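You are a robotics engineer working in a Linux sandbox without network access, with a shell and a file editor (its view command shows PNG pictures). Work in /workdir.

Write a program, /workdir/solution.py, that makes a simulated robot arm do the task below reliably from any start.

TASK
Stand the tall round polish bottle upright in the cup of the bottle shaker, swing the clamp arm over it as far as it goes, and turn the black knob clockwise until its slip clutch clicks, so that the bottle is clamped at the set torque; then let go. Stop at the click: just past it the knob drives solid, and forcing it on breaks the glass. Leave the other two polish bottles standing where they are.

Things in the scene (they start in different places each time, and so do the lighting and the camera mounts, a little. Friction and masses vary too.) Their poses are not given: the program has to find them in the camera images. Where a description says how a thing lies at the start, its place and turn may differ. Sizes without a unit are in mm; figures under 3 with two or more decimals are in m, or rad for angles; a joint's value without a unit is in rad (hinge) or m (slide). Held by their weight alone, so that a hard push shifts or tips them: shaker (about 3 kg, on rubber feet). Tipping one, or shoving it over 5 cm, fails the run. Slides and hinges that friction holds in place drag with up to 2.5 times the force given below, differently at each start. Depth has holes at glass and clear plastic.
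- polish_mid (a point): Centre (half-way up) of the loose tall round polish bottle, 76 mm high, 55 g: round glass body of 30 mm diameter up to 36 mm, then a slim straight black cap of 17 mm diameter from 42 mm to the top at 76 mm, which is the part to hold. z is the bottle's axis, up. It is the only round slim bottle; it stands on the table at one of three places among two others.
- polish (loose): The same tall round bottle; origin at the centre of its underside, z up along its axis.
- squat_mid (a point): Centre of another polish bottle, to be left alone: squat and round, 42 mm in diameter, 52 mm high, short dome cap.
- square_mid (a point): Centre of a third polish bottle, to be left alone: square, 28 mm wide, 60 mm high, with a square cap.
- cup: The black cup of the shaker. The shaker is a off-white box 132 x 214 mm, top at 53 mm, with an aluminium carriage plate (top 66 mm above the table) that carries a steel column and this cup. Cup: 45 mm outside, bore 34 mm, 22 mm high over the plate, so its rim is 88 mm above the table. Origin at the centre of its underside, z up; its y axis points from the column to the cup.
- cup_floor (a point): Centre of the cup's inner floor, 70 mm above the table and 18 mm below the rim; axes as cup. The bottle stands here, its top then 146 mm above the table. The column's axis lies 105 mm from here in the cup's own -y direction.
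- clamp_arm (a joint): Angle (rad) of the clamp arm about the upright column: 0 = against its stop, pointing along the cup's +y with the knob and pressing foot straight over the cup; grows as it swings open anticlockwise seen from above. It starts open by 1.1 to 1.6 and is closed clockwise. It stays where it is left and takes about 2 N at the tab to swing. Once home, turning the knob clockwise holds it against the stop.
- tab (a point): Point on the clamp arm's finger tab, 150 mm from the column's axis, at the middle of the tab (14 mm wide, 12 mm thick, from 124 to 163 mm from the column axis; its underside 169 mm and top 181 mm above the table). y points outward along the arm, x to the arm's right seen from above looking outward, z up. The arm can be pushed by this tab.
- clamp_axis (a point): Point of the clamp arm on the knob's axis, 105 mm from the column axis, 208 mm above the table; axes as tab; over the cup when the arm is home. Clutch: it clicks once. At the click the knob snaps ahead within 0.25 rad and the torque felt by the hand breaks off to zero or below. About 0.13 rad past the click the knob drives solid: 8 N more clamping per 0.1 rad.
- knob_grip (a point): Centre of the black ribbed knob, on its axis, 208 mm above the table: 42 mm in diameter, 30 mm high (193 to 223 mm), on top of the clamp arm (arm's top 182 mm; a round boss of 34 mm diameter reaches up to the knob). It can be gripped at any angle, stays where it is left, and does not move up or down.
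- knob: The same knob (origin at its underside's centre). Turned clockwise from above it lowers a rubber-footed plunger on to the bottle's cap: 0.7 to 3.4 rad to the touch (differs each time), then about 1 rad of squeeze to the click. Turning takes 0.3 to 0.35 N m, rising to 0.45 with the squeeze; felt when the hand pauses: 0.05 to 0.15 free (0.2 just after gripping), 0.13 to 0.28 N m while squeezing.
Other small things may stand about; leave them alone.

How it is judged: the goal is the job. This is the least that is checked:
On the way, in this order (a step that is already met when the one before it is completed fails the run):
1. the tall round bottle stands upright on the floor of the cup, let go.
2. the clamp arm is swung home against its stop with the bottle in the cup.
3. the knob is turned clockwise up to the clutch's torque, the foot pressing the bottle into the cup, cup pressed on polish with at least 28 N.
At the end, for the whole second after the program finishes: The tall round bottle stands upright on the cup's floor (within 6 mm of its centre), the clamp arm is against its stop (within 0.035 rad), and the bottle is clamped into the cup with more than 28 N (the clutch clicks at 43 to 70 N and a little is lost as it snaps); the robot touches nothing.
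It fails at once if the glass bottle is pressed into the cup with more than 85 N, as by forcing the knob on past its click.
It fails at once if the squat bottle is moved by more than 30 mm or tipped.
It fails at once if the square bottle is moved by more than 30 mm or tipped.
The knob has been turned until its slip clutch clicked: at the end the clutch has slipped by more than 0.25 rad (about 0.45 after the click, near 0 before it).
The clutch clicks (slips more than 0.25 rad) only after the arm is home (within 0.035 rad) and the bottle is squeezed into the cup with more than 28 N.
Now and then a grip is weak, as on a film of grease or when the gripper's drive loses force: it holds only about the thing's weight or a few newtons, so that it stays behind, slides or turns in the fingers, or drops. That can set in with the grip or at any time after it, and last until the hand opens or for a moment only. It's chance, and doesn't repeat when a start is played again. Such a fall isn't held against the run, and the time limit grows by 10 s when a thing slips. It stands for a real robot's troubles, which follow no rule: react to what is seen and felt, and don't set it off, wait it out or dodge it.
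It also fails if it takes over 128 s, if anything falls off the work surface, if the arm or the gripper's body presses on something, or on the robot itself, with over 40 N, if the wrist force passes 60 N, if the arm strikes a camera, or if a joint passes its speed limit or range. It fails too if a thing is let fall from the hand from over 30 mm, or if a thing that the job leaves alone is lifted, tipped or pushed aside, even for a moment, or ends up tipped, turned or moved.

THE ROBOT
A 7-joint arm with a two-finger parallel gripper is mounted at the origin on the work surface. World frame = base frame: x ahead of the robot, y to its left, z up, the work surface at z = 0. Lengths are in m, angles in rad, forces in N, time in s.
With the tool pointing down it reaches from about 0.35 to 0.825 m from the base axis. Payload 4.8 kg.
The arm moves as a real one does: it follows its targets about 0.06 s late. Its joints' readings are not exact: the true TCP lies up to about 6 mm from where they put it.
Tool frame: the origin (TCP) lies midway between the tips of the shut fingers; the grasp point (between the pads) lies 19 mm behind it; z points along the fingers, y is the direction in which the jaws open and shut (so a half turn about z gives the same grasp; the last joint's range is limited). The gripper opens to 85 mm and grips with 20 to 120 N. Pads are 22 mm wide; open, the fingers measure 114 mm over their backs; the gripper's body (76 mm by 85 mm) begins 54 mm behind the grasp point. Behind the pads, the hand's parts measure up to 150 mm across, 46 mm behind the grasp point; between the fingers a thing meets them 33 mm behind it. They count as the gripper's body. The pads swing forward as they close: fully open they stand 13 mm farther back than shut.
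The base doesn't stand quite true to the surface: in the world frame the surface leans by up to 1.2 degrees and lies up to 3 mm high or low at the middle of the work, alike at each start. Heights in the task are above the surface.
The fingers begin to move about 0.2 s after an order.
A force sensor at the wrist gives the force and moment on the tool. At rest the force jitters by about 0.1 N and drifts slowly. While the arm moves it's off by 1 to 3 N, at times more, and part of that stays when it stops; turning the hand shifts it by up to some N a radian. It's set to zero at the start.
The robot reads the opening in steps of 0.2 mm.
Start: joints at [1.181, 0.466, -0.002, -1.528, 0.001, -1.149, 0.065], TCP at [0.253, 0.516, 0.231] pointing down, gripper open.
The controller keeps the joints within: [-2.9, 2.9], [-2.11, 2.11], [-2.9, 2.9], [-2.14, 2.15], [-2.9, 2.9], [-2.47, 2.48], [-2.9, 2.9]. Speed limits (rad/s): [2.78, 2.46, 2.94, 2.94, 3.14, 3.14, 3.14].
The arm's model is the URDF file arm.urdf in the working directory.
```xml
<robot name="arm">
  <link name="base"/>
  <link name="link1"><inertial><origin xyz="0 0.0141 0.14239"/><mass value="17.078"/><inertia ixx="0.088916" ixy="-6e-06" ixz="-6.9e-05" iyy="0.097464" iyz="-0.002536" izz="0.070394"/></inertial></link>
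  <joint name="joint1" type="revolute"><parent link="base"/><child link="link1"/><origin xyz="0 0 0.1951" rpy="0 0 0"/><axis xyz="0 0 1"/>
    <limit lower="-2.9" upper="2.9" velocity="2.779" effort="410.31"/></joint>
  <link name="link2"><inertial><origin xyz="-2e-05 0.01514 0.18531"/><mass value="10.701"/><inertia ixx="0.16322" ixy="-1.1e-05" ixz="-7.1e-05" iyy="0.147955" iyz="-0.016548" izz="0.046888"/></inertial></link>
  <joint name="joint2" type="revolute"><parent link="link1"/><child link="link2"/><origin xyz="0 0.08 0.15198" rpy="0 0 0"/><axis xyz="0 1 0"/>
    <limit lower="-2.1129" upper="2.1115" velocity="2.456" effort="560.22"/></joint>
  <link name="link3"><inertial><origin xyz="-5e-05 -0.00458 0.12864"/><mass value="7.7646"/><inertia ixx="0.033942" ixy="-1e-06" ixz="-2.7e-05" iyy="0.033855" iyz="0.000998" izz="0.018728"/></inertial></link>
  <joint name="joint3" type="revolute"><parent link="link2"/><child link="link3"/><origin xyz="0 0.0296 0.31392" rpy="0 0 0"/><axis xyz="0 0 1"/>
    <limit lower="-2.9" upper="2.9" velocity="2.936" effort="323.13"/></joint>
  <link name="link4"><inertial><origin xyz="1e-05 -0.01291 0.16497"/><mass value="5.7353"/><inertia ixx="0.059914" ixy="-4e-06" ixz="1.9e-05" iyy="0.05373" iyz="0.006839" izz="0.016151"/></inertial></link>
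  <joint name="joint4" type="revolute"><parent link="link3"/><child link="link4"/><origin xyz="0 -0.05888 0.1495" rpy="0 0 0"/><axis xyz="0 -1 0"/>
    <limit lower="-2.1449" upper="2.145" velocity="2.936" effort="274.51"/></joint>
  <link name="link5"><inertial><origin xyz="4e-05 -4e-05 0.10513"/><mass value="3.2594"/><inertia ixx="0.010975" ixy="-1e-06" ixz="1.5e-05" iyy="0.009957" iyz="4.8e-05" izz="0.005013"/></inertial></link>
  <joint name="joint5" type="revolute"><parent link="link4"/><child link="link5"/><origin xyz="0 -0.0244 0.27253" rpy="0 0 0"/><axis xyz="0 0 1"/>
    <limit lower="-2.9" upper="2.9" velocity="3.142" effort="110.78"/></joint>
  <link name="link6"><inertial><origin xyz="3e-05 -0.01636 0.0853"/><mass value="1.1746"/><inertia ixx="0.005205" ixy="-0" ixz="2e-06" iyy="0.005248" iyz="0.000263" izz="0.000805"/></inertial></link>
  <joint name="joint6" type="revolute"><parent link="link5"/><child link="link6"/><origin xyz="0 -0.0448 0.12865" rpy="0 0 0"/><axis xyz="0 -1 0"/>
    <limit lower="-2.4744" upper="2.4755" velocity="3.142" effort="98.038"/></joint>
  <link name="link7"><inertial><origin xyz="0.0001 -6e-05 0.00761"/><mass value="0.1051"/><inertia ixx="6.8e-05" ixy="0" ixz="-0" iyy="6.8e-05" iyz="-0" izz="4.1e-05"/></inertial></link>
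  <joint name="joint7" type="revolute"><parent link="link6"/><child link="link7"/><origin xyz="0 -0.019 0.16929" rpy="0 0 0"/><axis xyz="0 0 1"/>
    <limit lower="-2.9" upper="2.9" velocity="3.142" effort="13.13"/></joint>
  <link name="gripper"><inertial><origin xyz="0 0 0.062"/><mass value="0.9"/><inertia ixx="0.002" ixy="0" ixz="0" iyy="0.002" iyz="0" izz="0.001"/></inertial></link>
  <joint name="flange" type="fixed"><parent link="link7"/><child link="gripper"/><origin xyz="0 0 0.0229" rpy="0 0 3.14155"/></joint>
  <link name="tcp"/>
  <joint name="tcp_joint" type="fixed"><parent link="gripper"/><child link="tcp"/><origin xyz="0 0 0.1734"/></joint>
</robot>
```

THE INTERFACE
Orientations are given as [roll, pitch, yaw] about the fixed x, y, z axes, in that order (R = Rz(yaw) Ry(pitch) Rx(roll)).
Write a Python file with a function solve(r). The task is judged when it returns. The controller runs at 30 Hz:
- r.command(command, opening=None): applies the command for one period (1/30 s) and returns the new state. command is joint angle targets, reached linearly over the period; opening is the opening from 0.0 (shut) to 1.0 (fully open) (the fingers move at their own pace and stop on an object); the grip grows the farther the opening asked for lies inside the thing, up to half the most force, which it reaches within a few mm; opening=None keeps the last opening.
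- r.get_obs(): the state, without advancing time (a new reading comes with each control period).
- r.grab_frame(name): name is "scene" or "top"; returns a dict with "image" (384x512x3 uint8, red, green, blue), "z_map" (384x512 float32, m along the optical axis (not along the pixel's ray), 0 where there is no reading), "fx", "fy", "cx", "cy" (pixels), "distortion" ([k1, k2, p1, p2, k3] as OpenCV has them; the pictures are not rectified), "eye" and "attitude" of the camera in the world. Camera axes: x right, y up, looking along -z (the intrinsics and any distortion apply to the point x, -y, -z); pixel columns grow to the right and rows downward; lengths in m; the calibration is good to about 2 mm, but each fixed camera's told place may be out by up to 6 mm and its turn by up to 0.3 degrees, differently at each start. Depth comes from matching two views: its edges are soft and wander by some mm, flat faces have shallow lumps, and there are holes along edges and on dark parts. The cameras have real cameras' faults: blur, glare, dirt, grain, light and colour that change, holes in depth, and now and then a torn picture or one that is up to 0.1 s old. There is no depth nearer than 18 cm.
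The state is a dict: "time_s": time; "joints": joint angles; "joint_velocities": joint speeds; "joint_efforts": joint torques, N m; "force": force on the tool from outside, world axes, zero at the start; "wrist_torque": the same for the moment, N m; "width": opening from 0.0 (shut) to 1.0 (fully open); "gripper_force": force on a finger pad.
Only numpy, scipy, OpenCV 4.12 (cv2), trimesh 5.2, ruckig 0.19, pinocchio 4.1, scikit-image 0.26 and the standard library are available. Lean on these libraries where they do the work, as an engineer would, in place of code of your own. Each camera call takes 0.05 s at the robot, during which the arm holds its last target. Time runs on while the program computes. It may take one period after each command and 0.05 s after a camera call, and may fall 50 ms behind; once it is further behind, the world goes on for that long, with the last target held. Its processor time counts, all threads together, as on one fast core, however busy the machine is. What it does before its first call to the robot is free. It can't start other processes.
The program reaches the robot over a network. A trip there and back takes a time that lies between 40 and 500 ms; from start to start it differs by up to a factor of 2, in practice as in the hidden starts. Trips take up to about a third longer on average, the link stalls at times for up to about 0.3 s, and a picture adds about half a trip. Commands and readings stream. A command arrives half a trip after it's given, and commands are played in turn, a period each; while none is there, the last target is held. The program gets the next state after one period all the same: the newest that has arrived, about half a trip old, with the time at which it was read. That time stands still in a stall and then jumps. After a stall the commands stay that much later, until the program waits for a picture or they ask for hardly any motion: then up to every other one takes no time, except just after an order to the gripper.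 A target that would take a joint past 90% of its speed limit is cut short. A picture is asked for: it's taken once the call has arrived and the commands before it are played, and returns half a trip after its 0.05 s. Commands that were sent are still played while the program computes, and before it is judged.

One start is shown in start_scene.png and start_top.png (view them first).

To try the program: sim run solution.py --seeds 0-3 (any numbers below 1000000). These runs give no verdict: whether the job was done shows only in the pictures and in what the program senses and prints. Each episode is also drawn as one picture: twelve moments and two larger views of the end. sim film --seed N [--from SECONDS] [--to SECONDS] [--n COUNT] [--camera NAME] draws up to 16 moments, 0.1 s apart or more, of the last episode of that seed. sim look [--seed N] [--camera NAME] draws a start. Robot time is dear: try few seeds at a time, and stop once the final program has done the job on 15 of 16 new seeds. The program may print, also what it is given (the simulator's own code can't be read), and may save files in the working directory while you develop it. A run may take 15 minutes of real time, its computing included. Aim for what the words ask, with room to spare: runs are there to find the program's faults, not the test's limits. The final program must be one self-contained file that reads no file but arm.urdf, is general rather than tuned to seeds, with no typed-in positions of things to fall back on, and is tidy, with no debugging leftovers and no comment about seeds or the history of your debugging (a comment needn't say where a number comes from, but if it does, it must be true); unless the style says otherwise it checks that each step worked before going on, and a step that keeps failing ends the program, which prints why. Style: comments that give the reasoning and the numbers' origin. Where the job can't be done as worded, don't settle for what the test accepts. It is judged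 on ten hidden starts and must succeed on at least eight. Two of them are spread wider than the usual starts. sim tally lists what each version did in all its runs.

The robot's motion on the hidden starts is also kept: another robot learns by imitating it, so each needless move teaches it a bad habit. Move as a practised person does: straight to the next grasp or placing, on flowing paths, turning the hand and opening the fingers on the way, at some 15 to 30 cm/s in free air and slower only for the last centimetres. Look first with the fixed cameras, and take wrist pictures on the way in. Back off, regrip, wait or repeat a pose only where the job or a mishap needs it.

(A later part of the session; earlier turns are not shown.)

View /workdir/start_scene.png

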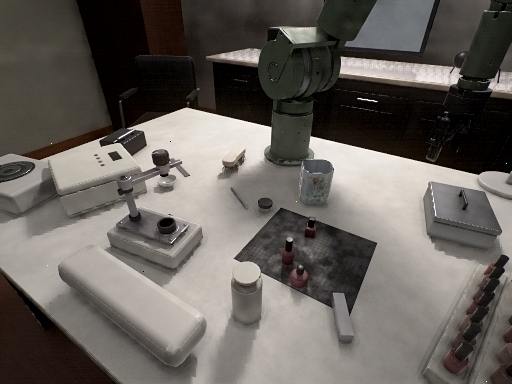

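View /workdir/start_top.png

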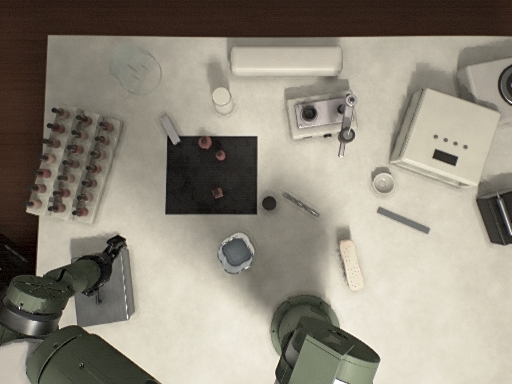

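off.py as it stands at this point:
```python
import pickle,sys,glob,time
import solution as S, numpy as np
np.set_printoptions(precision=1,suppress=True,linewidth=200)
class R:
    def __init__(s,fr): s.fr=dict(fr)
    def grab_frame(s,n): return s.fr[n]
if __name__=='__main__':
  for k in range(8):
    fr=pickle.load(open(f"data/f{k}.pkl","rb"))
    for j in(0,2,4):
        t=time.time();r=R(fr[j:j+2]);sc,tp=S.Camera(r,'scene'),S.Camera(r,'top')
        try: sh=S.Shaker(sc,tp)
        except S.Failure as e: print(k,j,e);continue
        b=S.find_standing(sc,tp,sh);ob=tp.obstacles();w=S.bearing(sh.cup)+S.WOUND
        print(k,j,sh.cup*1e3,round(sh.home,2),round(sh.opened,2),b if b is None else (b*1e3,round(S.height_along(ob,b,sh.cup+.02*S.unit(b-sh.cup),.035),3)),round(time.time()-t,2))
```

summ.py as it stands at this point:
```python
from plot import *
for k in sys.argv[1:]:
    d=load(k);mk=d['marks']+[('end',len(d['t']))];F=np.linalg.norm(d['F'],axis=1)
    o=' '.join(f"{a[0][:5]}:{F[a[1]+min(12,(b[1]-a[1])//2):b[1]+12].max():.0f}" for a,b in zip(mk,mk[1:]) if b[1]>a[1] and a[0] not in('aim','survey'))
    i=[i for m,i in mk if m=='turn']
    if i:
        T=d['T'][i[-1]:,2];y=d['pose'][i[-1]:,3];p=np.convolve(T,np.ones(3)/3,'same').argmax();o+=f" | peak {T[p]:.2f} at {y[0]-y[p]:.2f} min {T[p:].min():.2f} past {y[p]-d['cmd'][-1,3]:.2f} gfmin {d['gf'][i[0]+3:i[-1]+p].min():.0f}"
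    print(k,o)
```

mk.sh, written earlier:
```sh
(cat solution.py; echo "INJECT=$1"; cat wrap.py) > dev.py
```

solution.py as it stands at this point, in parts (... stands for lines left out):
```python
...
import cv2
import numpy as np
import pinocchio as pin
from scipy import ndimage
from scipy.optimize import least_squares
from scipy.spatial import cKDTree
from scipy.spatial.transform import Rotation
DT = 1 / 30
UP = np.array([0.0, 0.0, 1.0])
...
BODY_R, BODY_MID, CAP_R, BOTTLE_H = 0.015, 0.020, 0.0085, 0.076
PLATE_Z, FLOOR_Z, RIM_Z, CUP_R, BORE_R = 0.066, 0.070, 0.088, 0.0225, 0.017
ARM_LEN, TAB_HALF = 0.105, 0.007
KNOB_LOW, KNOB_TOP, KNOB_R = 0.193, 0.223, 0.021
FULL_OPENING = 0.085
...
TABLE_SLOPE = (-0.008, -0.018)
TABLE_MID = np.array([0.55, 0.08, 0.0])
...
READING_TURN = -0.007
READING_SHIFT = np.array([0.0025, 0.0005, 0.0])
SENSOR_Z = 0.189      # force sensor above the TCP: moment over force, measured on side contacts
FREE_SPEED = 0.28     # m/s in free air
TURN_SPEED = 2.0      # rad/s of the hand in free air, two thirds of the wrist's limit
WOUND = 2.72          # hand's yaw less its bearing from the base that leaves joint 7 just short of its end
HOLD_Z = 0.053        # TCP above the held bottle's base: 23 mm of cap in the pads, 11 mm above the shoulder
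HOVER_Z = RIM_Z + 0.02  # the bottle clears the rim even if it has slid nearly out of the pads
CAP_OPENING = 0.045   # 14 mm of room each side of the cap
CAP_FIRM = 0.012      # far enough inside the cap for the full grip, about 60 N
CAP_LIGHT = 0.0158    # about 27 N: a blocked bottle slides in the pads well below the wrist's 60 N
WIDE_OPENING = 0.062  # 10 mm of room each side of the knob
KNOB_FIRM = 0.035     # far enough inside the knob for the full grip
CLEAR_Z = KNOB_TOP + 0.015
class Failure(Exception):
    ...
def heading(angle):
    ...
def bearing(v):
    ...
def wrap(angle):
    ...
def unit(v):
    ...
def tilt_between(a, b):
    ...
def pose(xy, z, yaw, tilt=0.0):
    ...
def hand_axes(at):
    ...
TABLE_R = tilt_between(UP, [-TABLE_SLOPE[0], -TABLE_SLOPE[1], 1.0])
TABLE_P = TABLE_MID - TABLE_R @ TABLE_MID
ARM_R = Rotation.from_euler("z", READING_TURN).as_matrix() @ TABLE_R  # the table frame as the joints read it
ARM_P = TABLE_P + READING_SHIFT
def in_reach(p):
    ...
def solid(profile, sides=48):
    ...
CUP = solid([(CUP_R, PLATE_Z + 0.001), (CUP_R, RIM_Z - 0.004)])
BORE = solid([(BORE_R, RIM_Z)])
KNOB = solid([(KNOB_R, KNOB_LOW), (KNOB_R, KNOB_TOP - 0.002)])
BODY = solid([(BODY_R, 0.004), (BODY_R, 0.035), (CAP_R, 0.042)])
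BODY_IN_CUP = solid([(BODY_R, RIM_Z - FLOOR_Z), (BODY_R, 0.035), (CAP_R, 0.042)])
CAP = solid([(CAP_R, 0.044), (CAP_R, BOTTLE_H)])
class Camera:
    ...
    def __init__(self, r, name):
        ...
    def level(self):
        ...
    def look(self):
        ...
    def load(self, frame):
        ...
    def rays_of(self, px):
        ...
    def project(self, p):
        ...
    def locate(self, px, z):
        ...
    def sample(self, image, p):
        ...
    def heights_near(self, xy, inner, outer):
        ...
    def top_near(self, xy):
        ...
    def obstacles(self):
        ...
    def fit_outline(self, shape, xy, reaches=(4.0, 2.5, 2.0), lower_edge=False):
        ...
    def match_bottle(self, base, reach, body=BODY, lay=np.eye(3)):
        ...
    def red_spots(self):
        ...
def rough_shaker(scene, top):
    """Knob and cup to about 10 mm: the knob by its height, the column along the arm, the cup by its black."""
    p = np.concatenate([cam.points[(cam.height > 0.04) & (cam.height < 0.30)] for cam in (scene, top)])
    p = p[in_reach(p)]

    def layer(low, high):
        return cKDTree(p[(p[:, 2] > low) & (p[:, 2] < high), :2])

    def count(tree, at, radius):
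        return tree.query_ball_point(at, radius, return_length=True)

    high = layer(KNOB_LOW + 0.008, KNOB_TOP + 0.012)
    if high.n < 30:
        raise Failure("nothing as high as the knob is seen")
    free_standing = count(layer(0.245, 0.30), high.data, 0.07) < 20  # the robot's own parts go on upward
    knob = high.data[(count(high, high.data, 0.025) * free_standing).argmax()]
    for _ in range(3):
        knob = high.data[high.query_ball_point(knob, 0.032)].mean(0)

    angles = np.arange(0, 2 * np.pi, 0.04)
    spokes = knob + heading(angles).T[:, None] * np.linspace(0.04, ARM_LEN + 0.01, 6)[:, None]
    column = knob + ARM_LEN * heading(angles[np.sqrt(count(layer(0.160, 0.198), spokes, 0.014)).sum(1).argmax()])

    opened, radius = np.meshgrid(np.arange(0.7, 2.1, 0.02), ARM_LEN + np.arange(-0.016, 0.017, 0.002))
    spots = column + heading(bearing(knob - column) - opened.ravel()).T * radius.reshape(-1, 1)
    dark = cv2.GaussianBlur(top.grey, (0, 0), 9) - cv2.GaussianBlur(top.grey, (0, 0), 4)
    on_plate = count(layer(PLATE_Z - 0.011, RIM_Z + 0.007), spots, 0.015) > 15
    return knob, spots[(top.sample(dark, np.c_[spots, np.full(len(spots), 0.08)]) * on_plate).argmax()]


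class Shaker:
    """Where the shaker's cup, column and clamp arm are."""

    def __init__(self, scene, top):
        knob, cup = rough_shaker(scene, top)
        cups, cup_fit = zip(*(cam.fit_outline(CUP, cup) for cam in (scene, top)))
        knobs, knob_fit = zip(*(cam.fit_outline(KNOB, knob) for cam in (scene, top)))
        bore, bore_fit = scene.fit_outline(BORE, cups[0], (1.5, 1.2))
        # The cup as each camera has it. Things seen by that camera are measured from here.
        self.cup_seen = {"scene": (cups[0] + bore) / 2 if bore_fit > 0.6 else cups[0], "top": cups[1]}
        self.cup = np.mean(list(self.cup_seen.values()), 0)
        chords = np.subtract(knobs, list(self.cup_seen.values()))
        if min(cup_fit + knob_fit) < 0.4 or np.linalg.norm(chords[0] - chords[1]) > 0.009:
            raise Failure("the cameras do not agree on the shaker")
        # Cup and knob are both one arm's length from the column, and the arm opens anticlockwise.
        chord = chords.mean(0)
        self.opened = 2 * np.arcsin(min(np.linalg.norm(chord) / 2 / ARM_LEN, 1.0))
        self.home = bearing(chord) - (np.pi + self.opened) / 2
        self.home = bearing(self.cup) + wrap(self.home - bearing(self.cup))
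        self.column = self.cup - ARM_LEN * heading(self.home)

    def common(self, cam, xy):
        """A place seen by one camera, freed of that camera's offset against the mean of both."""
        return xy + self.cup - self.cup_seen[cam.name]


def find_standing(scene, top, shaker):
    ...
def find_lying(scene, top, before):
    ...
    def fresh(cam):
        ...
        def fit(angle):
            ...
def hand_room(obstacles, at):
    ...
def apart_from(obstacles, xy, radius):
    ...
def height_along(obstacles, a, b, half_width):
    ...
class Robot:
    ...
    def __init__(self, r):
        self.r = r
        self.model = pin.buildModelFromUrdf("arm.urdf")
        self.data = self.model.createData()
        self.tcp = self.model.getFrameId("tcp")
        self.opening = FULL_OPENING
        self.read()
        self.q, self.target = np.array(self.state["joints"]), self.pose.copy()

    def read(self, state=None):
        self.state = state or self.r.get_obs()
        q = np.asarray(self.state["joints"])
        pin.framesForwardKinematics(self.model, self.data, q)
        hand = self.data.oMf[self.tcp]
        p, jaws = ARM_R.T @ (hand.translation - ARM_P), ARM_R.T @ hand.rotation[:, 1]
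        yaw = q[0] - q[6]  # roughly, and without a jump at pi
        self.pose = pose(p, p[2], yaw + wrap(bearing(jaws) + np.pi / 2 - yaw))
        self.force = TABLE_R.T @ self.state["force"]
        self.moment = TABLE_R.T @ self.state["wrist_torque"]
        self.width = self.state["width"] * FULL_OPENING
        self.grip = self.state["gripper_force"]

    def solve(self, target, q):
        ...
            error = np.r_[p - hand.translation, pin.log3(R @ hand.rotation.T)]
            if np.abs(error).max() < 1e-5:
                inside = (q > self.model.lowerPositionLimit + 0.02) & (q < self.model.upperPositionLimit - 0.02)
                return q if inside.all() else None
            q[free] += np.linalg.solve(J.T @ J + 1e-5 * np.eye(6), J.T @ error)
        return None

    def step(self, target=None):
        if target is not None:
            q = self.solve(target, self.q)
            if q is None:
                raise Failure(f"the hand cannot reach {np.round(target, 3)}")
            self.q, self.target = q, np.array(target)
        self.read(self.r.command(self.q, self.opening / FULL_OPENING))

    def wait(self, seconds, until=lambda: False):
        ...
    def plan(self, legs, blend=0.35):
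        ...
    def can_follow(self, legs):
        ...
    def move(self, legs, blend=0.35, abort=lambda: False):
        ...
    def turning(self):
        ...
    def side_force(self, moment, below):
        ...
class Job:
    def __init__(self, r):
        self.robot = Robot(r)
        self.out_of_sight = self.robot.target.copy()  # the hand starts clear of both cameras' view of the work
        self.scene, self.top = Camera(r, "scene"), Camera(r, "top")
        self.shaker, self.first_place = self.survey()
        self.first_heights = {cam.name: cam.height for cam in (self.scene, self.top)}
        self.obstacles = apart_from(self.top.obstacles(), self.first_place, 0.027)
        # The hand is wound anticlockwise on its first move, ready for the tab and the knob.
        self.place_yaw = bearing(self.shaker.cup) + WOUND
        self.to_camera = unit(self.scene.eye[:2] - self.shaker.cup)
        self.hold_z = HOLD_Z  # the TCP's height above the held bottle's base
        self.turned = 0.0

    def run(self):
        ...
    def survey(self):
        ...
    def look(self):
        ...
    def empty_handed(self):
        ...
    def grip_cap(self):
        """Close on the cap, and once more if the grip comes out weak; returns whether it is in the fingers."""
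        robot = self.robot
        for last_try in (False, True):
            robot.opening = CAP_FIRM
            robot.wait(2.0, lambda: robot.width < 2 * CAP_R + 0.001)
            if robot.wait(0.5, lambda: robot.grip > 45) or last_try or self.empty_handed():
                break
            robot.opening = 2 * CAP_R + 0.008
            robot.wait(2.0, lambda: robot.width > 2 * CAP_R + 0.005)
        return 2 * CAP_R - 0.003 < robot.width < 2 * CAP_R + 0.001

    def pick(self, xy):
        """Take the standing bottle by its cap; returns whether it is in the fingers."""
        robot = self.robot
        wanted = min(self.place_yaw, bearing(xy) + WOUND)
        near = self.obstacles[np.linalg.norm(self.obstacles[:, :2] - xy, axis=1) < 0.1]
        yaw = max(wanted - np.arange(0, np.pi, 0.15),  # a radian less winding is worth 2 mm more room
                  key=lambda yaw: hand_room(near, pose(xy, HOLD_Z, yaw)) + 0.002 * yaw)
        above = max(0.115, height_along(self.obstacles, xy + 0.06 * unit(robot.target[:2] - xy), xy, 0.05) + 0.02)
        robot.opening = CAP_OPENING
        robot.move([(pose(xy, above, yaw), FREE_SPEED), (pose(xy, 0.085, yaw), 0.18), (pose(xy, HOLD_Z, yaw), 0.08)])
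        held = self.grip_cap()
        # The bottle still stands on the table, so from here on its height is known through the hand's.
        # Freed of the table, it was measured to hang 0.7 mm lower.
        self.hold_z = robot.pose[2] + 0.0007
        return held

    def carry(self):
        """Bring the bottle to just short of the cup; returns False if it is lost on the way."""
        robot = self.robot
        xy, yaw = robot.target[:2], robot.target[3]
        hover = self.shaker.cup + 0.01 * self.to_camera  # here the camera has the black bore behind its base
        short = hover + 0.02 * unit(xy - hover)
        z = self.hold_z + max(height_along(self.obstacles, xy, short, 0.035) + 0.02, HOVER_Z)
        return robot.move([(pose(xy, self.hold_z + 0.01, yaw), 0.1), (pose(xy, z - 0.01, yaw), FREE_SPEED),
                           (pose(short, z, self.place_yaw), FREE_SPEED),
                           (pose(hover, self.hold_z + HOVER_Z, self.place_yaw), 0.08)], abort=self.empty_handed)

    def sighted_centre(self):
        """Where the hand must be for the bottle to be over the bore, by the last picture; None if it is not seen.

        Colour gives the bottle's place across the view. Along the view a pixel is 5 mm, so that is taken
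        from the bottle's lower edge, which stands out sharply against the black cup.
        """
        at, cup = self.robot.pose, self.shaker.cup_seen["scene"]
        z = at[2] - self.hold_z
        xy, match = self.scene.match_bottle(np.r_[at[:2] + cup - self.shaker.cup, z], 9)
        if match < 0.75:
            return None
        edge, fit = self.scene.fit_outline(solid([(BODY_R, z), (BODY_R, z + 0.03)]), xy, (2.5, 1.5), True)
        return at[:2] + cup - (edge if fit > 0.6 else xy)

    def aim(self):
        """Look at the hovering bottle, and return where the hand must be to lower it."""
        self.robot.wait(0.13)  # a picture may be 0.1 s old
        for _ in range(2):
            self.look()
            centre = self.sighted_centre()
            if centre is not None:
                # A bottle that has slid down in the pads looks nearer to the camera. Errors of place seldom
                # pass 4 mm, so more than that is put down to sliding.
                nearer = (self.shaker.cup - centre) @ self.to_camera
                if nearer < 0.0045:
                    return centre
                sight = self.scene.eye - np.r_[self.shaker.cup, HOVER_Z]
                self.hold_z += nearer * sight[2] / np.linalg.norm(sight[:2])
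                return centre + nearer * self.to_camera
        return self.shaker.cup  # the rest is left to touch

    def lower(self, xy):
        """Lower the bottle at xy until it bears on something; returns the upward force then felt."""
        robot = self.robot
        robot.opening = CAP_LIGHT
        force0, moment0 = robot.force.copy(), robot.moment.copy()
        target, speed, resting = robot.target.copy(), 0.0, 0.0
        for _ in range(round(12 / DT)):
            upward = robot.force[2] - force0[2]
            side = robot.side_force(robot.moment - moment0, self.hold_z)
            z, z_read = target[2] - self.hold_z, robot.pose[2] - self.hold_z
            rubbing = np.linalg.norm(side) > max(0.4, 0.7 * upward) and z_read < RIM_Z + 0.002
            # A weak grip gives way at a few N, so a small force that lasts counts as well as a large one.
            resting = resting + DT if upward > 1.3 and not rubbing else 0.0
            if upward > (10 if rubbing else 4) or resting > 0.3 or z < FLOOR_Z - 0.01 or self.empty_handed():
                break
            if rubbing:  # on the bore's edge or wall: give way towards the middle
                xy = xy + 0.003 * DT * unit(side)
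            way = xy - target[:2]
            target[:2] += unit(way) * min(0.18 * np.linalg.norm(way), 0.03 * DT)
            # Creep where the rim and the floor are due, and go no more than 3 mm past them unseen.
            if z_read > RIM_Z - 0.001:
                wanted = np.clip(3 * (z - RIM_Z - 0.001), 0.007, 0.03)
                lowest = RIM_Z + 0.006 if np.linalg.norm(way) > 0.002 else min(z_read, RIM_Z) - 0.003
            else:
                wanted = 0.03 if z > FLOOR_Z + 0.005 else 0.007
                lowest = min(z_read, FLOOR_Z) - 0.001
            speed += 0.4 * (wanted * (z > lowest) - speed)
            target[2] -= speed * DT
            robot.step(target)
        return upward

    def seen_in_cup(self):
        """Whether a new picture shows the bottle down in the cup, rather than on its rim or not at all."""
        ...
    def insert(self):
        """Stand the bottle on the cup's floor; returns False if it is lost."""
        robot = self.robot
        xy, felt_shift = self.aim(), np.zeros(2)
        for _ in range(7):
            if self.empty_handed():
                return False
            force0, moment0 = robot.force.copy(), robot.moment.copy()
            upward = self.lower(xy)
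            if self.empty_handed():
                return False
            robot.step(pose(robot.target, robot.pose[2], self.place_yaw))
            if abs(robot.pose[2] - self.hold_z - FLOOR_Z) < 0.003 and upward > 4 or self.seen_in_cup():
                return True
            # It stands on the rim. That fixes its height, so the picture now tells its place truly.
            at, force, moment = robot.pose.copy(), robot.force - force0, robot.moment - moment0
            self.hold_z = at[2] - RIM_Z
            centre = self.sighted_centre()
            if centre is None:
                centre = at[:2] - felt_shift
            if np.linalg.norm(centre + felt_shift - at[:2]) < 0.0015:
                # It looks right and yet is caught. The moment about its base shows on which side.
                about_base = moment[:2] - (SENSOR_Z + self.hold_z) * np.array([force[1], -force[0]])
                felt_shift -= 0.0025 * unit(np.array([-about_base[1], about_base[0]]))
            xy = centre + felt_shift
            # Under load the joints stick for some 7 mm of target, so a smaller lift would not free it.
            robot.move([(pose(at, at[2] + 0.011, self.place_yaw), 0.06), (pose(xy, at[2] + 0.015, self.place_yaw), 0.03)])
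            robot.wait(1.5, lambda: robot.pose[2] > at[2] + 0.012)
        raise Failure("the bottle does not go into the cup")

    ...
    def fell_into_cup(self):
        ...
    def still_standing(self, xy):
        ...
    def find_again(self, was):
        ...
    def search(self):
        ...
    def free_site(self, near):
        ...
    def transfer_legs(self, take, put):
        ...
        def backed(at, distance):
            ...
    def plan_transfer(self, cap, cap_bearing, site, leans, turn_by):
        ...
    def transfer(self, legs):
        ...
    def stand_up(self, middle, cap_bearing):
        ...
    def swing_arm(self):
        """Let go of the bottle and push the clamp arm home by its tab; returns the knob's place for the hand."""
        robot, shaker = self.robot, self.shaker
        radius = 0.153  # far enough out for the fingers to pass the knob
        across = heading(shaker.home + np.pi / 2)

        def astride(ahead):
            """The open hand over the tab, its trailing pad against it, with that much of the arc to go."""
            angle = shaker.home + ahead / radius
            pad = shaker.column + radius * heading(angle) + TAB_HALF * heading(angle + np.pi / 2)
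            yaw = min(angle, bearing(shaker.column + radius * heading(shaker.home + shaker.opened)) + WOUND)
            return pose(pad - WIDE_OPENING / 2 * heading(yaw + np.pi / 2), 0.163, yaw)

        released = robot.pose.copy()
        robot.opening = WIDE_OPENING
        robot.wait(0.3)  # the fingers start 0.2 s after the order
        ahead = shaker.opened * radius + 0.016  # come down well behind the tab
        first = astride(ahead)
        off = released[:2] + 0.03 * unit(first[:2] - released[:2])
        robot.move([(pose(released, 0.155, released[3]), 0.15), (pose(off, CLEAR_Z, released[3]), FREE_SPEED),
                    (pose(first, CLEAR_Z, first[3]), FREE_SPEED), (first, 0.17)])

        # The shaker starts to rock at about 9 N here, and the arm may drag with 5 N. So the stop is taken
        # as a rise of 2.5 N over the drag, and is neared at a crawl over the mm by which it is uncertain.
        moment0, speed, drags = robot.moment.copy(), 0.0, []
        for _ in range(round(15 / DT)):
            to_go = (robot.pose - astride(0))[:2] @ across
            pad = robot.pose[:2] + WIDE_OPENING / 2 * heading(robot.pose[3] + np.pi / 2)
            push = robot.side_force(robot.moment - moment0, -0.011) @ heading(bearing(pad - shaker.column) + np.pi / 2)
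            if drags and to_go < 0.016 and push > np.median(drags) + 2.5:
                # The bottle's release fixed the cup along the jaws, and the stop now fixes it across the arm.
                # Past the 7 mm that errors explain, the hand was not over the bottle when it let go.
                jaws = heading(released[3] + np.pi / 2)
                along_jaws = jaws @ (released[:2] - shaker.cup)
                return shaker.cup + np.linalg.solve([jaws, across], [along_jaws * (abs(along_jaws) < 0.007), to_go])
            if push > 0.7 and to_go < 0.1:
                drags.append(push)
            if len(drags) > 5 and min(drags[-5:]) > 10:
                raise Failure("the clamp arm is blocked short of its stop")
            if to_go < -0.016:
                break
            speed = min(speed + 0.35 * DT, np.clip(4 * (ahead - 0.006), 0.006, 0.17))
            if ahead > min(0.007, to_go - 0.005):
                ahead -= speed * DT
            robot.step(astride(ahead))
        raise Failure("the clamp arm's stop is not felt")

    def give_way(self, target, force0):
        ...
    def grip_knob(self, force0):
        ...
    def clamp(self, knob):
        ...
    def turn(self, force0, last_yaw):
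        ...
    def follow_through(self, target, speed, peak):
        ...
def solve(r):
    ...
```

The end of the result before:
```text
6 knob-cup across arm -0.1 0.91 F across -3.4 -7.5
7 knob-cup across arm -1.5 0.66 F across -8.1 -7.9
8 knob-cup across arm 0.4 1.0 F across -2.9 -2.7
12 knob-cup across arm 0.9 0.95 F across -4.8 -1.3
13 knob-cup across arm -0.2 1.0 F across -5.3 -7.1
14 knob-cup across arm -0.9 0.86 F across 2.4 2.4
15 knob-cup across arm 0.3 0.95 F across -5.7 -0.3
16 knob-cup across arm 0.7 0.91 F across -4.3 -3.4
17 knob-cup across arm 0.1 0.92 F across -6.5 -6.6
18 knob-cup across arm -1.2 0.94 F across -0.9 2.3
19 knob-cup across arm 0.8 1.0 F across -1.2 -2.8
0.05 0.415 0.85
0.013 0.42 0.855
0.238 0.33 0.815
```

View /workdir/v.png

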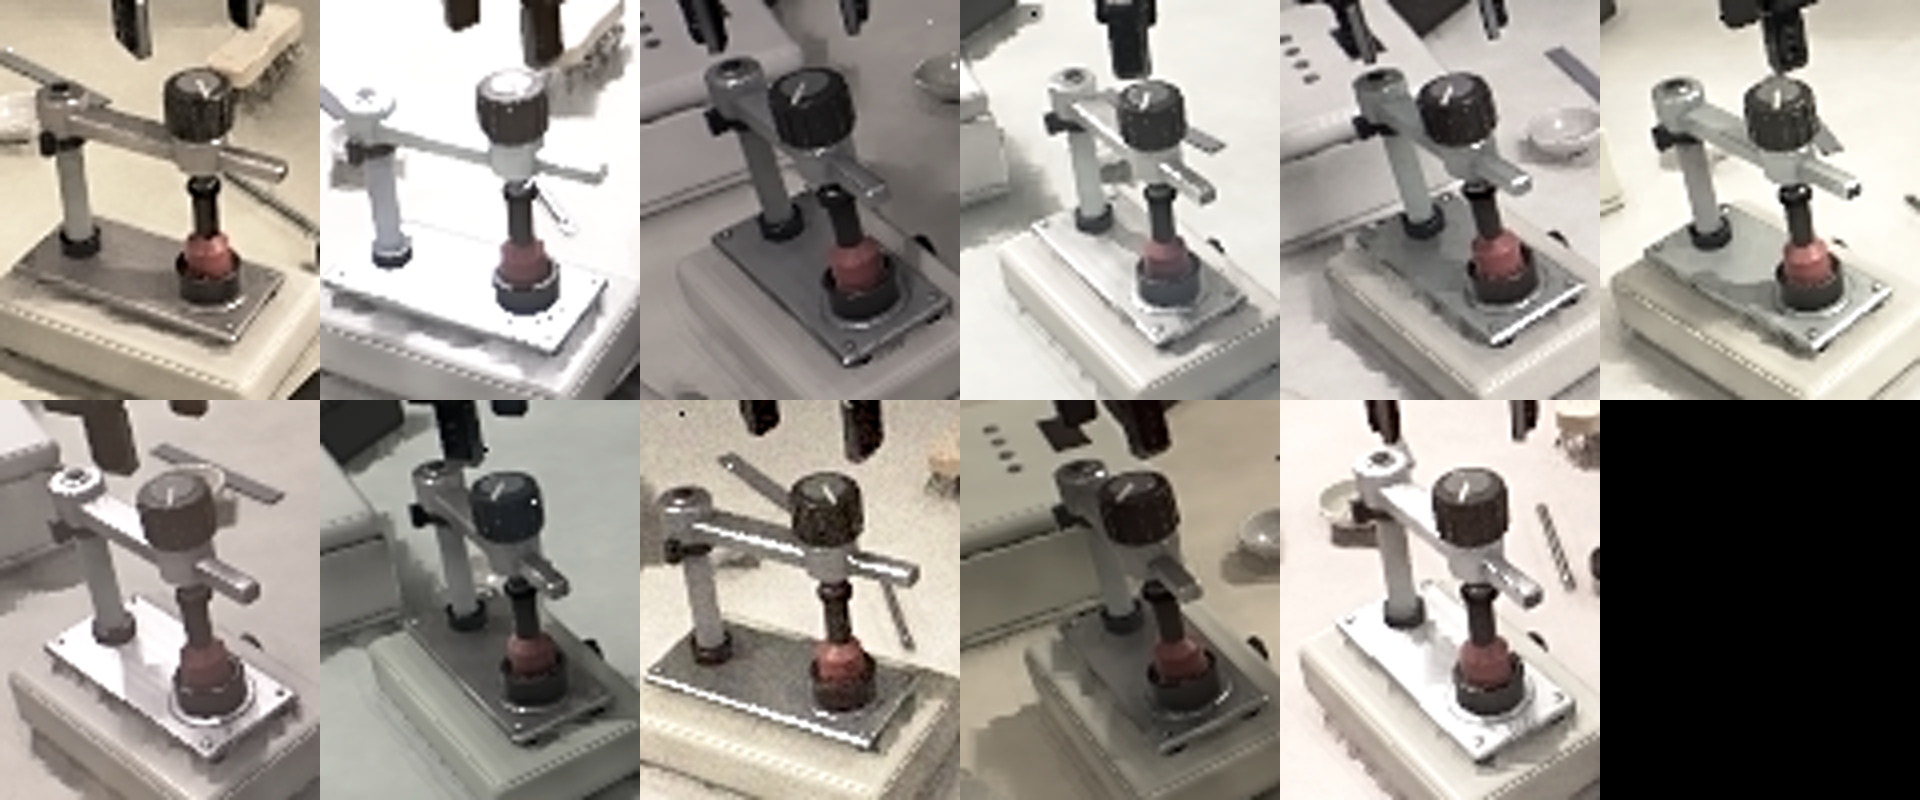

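```bash
cd /workdir; python - <<'E'
exec(open('/workdir/ed.py').read())
# shaker: tolerate one poor fit
rep('''    dark = cv2.GaussianBlur(top.grey, (0, 0), 9) - cv2.GaussianBlur(top.grey, (0, 0), 4)
    on_plate = count(layer(PLATE_Z - 0.011, RIM_Z + 0.007), spots, 0.015) > 15
    return knob, spots[(top.sample(dark, np.c_[spots, np.full(len(spots), 0.08)]) * on_plate).argmax()]
''','''    dark = sum(cam.sample(cv2.GaussianBlur(cam.grey, (0, 0), 9) - cv2.GaussianBlur(cam.grey, (0, 0), 4),
                          np.c_[spots, np.full(len(spots), (PLATE_Z + RIM_Z) / 2)]) for cam in (scene, top))
    on_plate = count(layer(PLATE_Z - 0.011, RIM_Z + 0.007), spots, 0.015) > 15
    return knob, spots[(dark * on_plate).argmax()]
''')
between("    def __init__(self, scene, top):\n        knob, cup = rough_shaker","        self.opened =",'''    def __init__(self, scene, top):
        fits = [[cam.fit_outline(shape, rough) for cam in (scene, top)]
                for shape, rough in zip((KNOB, CUP), rough_shaker(scene, top))]
        seen = np.array([[xy for xy, _ in thing] for thing in fits])  # knob and cup, by scene and top camera
        good = np.array([[share > 0.45 for _, share in thing] for thing in fits])
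        bore, share = scene.fit_outline(BORE, seen[1, 0], (1.5, 1.2))
        if share > 0.6:
            seen[1, 0] = (seen[1, 0] + bore) / 2
        # The cameras should differ by the same shift for both things; one poor outline is made up from that.
        shifts = (seen[:, 1] - seen[:, 0])[good.all(1)]
        if good.sum() < 3 or np.linalg.norm(shifts[0] - shifts[-1]) > 0.009 or np.linalg.norm(shifts[0]) > 0.025:
            raise Failure("the cameras do not agree on the shaker")
        for thing, cam in zip(*np.nonzero(~good)):
            seen[thing, cam] = seen[thing, 1 - cam] + shifts[0] * (1 if cam else -1)
        self.cup_seen = dict(zip((scene.name, top.name), seen[1]))
        knob, self.cup = seen.mean(1)
        # Cup and knob are both one arm's length from the column, and the arm opens anticlockwise.
        chord = knob - self.cup
''')
# robot
rep('''        self.opening = FULL_OPENING
        self.read()
''','''        self.opening = FULL_OPENING
        self.weakest_grip = 0.0  # the least pad force since the cap was last gripped
        self.read()
''')
rep('''        self.moment = TABLE_R.T @ self.state["wrist_torque"]
''','''        # An upward force at the tips of a leaning hand makes a moment too, which is taken out.
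        lever = SENSOR_Z * ARM_R.T @ hand.rotation[:, 2]
        self.moment = TABLE_R.T @ self.state["wrist_torque"] - self.force[2] * np.array([lever[1], -lever[0], 0])
''')
rep('''        self.grip = self.state["gripper_force"]
''','''        self.grip = self.state["gripper_force"]
        self.weakest_grip = min(self.weakest_grip, self.grip)
''')
rep('''    def step(self, target=None):''','''    def can_reach(self, target):
        q = self.q.copy()
        q[0] = bearing(target)
        q[6] = q[0] - target[3]
        return self.solve(target, q) is not None

    def step(self, target=None):''')
rep('''        return 2 * CAP_R - 0.003 < robot.width''','''        robot.weakest_grip = robot.grip
        return 2 * CAP_R - 0.003 < robot.width''')
rep('''        self.hold_z = HOLD_Z  # the TCP's height above the held bottle's base
''','''        self.hold_z = HOLD_Z  # the TCP's height above the held bottle's base
        self.hold_z_sure = True
        self.lean = 0.0  # of the hand that holds the bottle upright
''')
between("    def pick(self, xy):","        held = self.grip_cap()",'''    def holding(self, xy, z):
        """The hand's pose at the cup, with the bottle's base at height z."""
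        return pose(xy, self.hold_z + z, self.place_yaw, self.lean)

    def pick(self, xy):
        """Take the standing bottle by its cap; returns whether it is in the fingers."""
        robot = self.robot
        near = self.obstacles[np.linalg.norm(self.obstacles[:, :2] - xy, axis=1) < 0.1]
        yaws = min(self.place_yaw, bearing(xy) + WOUND) - np.arange(0, np.pi, 0.2)
        # Within 0.42 m of the base the elbow cannot fold enough for an upright hand, so there it leans.
        for leans in ((0.0,), (0.1, -0.1), (0.2, -0.2), (0.3, -0.3)):
            grasps = [at for at in (pose(xy, HOLD_Z, yaw, lean) for yaw in yaws for lean in leans) if robot.can_reach(at)]
            if grasps:
                break
        else:
            raise Failure("the bottle is out of reach")
        at = max(grasps, key=lambda at: hand_room(near, at) + 0.002 * at[3])  # a radian of winding is worth 2 mm
        above = max(0.115, height_along(self.obstacles, xy + 0.06 * unit(robot.target[:2] - xy), xy, 0.05) + 0.02)
        robot.opening, self.lean = CAP_OPENING, at[4]
        robot.move([(pose(xy, above, *at[3:]), FREE_SPEED), (pose(xy, 0.085, *at[3:]), 0.18), (at, 0.08)])
''')
between("        xy, yaw = robot.target[:2], robot.target[3]\n        hover","    def sighted_centre",'''        at = robot.target.copy()
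        hover = self.shaker.cup + 0.01 * self.to_camera  # here the camera has the black bore behind its base
        short = hover + 0.02 * unit(at[:2] - hover)
        z = max(height_along(self.obstacles, at[:2], short, 0.035) + 0.02, HOVER_Z)
        return robot.move([(at + pose((0, 0), 0.01, 0), 0.1), (at + pose((0, 0), z - 0.01, 0), FREE_SPEED),
                           (self.holding(short, z), FREE_SPEED), (self.holding(hover, HOVER_Z), 0.08)],
                          abort=self.empty_handed)

''')
between("            if centre is not None:\n                # A bottle that has slid","    def lower(",'''            self.hold_z_sure = centre is not None and self.robot.weakest_grip > 45
            if centre is None:
                continue
            # A bottle that has slid down in the pads looks nearer to the camera. Errors of place were seen to
            # reach 5 mm. More than that is put down to sliding if the grip has flagged, and much more in any case.
            nearer = (self.shaker.cup - centre) @ self.to_camera
            if nearer < (0.009 if self.hold_z_sure else 0.005):
                self.hold_z_sure &= nearer < 0.005
                return centre
            sight = self.scene.eye - np.r_[self.shaker.cup, HOVER_Z]
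            self.hold_z += nearer * sight[2] / np.linalg.norm(sight[:2])
            self.hold_z_sure = False
            return centre + nearer * self.to_camera
        return self.shaker.cup  # the rest is left to touch

''')
rep('''            # Creep where the rim and the floor are due, and go no more than 3 mm past them unseen.
            if z_read > RIM_Z - 0.001:
                wanted = np.clip(3 * (z - RIM_Z - 0.001), 0.007, 0.03)
                lowest = RIM_Z + 0.006 if np.linalg.norm(way) > 0.002 else min(z_read, RIM_Z) - 0.003
            else:
                wanted = 0.03 if z > FLOOR_Z + 0.005 else 0.007
                lowest = min(z_read, FLOOR_Z) - 0.001
''','''            # Creep where the rim and the floor are due, and go no more than 3 mm past them unseen.
            # After a slip they may come anywhere.
            if not self.hold_z_sure or robot.weakest_grip < 18:
                wanted = 0.02 if z > RIM_Z + 0.009 else 0.007
                lowest = min(z_read, RIM_Z + 0.009) - 0.003
            elif z_read > RIM_Z - 0.0015:
                wanted = np.clip(3 * (z - RIM_Z - 0.001), 0.007, 0.03)
                lowest = min(z_read, RIM_Z) - 0.003
            else:
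                wanted = 0.03 if z > FLOOR_Z + 0.005 else 0.007
                lowest = min(z_read, FLOOR_Z) - 0.001
            if np.linalg.norm(way) > 0.002:
                lowest = max(lowest, RIM_Z + 0.006)
''')
rep("round(12 / DT)","round(15 / DT)")
rep("robot.step(pose(robot.target, robot.pose[2], self.place_yaw))","robot.step(self.holding(robot.target, robot.pose[2] - self.hold_z))")
rep('''            robot.move([(pose(at, at[2] + 0.011, self.place_yaw), 0.06), (pose(xy, at[2] + 0.015, self.place_yaw), 0.03)])''','''            robot.move([(self.holding(at, RIM_Z + 0.011), 0.06), (self.holding(xy, RIM_Z + 0.015), 0.03)])''')
rep("[along_jaws * (abs(along_jaws) < 0.007), to_go])","[along_jaws * (abs(along_jaws) < 0.007), to_go - 0.001])")
rep("                jaws = heading(released[3]","                # The knob is aimed at 1 mm towards the stop, so that gripping it cannot pull the arm open.\n                jaws = heading(released[3]")
save()
E
python off.py | cut -c1-60 | awk 'NR%3==1 || /None|agree/'
cat > t14.py <<'E'
import solution as S, mc, numpy as np, glob,time
for k in range(len(glob.glob('logs/*'))):
    t=time.time();J,r,fr=mc.job(k);t=time.time()-t;sc,tp=J.scene,J.top
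    q=[cam.fit_outline(sh,ro)[1] for sh,ro in zip((S.KNOB,S.CUP),S.rough_shaker(sc,tp)) for cam in(sc,tp)]
    sc.load(fr[-1][1]);cup=J.shaker.cup_seen['scene']
    print(k,np.round(q,2),np.round(J.first_place,3),round(sc.top_near(J.first_place),3) if 0 else '','in cup',round(sc.match_bottle(np.r_[cup,.07],1,S.BODY_IN_CUP)[1],2),round(sc.match_bottle(np.r_[cup,.088],3)[1],2),round(t,2))
E
python t14.py
cat >> wrap.py <<'E'
if 'TEST' in globals():
    _cr=Robot.can_reach; Robot.can_reach=lambda s,t: abs(t[4])>.15 and _cr(s,t)
    _lo=Job.lower
    def lo(s,xy):
        u=_lo(s,xy); cup=s.shaker.cup_seen['scene']; s.robot.step(s.holding(s.robot.target,s.robot.pose[2]-s.hold_z)); s.look()
        print('scores',s.scene.match_bottle(np.r_[cup,.07],1,BODY_IN_CUP)[1],s.scene.match_bottle(np.r_[cup,.088],3)[1]); return u
    Job.lower=lo
    _st=Robot.step; _tn=Job.turn; N=[0,None]
    def tn(s,*a):
        N[0]+=1; N[1]=0 if N[0]<=2 else None
        o=_tn(s,*a); N[1]=None; return o
    def st(s,t=None):
        if N[1] is not None:
            N[1]+=1; s.opening=.043 if (N[0]==1 and N[1]>20) or (N[0]==2 and 45<N[1]<50) else KNOB_FIRM
        _st(s,t)
    Job.turn=tn; Robot.step=st
E
sh mk.sh "None;TEST=1"; sim run dev.py --seeds 20-21 | grep -v drawn; python summ.py 20 21; python plot.py 20 13 40
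```

View /workdir/v.png

```text
0 0 [649.4 -78.6] 1.27 1.52 (array([528.8, 191.1]), np.float
1 0 [631.3 -18.7] 1.84 1.25 (array([487.4, 373.7]), np.float
2 0 [588.9 -23.2] 1.31 1.39 (array([590.8, 371.6]), np.float
3 0 [642.5  22.1] 1.62 1.15 (array([340.7, 398.9]), np.float
4 0 [607.8  97.5] 1.31 1.43 (array([587.9, 406.3]), np.float
5 0 [607.1  96.1] 1.44 1.14 (array([423. , 295.6]), np.float
6 0 [676.1 -37.9] 1.41 1.24 (array([471.8, 176.4]), np.float
7 0 [578.9  70.2] 1.48 1.64 (array([427.3, 365.9]), np.float
0 [0.91 0.8  0.7  0.95] [0.487 0.374]  in cup 0.96 0.9 0.3
1 [0.95 0.73 0.75 0.69] [0.341 0.399]  in cup 0.7 0.96 0.31
2 [0.97 0.97 0.91 0.92] [0.588 0.406]  in cup 0.63 0.94 0.27
3 [0.95 0.78 0.95 0.72] [0.591 0.372]  in cup 0.59 0.94 0.26
4 [0.8  0.86 0.83 0.84] [0.423 0.296]  in cup 0.95 0.89 0.25
5 [0.97 0.91 0.94 0.75] [0.427 0.366]  in cup 0.96 0.86 0.28
6 [0.86 0.84 0.77 0.7 ] [0.518 0.285]  in cup 0.96 0.88 0.25
7 [0.73 0.97 0.88 0.95] [0.402 0.248]  in cup 0.95 0.87 0.26
8 [0.89 0.81 0.89 0.69] [0.472 0.176]  in cup 0.97 0.91 0.25
9 [0.95 0.73 0.86 0.97] [0.565 0.371]  in cup -0.27 0.3 0.27
10 [0.97 0.84 0.72 0.69] [0.389 0.163]  in cup 0.08 0.09 0.26
11 [0.97 0.83 0.81 0.89] [0.413 0.17 ]  in cup 0.45 0.96 0.28
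12 [0.95 0.73 0.86 0.97] [0.565 0.371]  in cup 0.94 0.85 0.28
13 [0.95 0.89 0.86 0.72] [0.547 0.369]  in cup 0.96 0.91 0.27
14 [0.95 0.81 0.92 0.69] [0.498 0.427]  in cup 0.97 0.9 0.25
15 [0.98 0.92 0.89 0.61] [0.59  0.352]  in cup 0.82 0.77 0.25
16 [0.94 0.75 0.77 0.72] [0.388 0.195]  in cup 0.96 0.88 0.24
17 [0.95 0.88 0.75 0.95] [0.563 0.308]  in cup 0.94 0.86 0.27
18 [0.92 0.94 0.75 0.86] [0.418 0.331]  in cup 0.96 0.9 0.26
19 [0.98 0.94 0.91 0.94] [0.346 0.274]  in cup 0.92 0.85 0.26
seed 20: ran (32.07 s, 0.08 s of it while the program computed)
  peaks (forces smoothed over 0.04 s; joint_speed as a share of its limit): {'wrist_N': 25.84, 'joint_speed': 0.67}
  printed:
    survey 0.0 [0.4611 0.2616] pose [244.8 512.9 236. ] hold 0.0 w 85.0 0.0
     cup [0.6286 0.0363] [0.0079 0.0067] 1.57 1.32
    aim 4.9 [0.6262 0.0373] pose [634.8  44.3 161.7] hold 53.5 w 16.0 22.7
    scores 0.920625627040863 0.8752129077911377
    lower 10.1 10.281482186325668 pose [626.7  37.  123.2] hold 53.5 w 16.0 28.4
    swing_arm 15.6 [0.6288 0.0362] pose [651.9  84.3 162.9] hold 53.5 w 62.0 3.0
    follow_through 19.8 slipping pose [628.7  36.9 194.2] hold 53.5 w 43.0 0.0
    turn 19.8 False pose [628.7  36.9 194.2] hold 53.5 w 43.0 0.0
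    follow_through 23.6 holding pose [628.7  36.5 195.1] hold 53.5 w 39.5 59.1
    follow_through 27.5 clicked pose [628.7  37.6 195.2] hold 53.5 w 39.5 60.0
    turn 27.5 True pose [628.7  37.6 195.2] hold 53.5 w 39.5 60.0
    Done: the bottle is clamped and the clutch has clicked.
    log 21
seed 21: ran (27.4 s, 0.14 s of it while the program computed)
  peaks (forces smoothed over 0.04 s; joint_speed as a share of its limit): {'wrist_N': 29.83, 'joint_speed': 0.66}
  printed:
    survey 0.0 [0.587  0.3066] pose [244.8 512.9 236. ] hold 0.0 w 85.0 0.0
     cup [ 0.622  -0.0701] [0.0057 0.0076] 1.32 1.43
    aim 5.5 [ 0.6216 -0.0669] pose [627.4 -60.8 158.8] hold 51.4 w 15.0 58.5
    scores 0.9741437435150146 0.8729893565177917
    lower 8.9 13.652052909194035 pose [622.1 -67.6 121.2] hold 51.4 w 16.0 30.7
    swing_arm 15.0 [ 0.6246 -0.0691] pose [658.5 -30.2 163. ] hold 51.4 w 62.0 2.9
    follow_through 19.4 slipping pose [625.3 -68.7 194.8] hold 51.4 w 43.0 0.0
    turn 19.4 False pose [625.3 -68.7 194.8] hold 51.4 w 43.0 0.0
    follow_through 22.5 clicked pose [625.5 -67.4 195.6] hold 51.4 w 39.5 59.3
    turn 22.5 True pose [625.5 -67.4 195.6] hold 51.4 w 39.5 59.3
    Done: the bottle is clamped and the clutch has clicked.
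    log 20
2 run
20 pick:6 carry:5 lower:30 swing:30 clamp:12 grip_:20 turn:16 follo:1 grip_:18 turn:17 follo:8 | peak 0.46 at 0.49 min -0.24 past 0.30 gfmin 0
21 pick:21 carry:5 lower:25 swing:25 clamp:17 grip_:10 turn:9 follo:1 grip_:18 turn:31 follo:19 follo:15 | peak 0.48 at 3.15 min -0.25 past 0.29 gfmin 0
```

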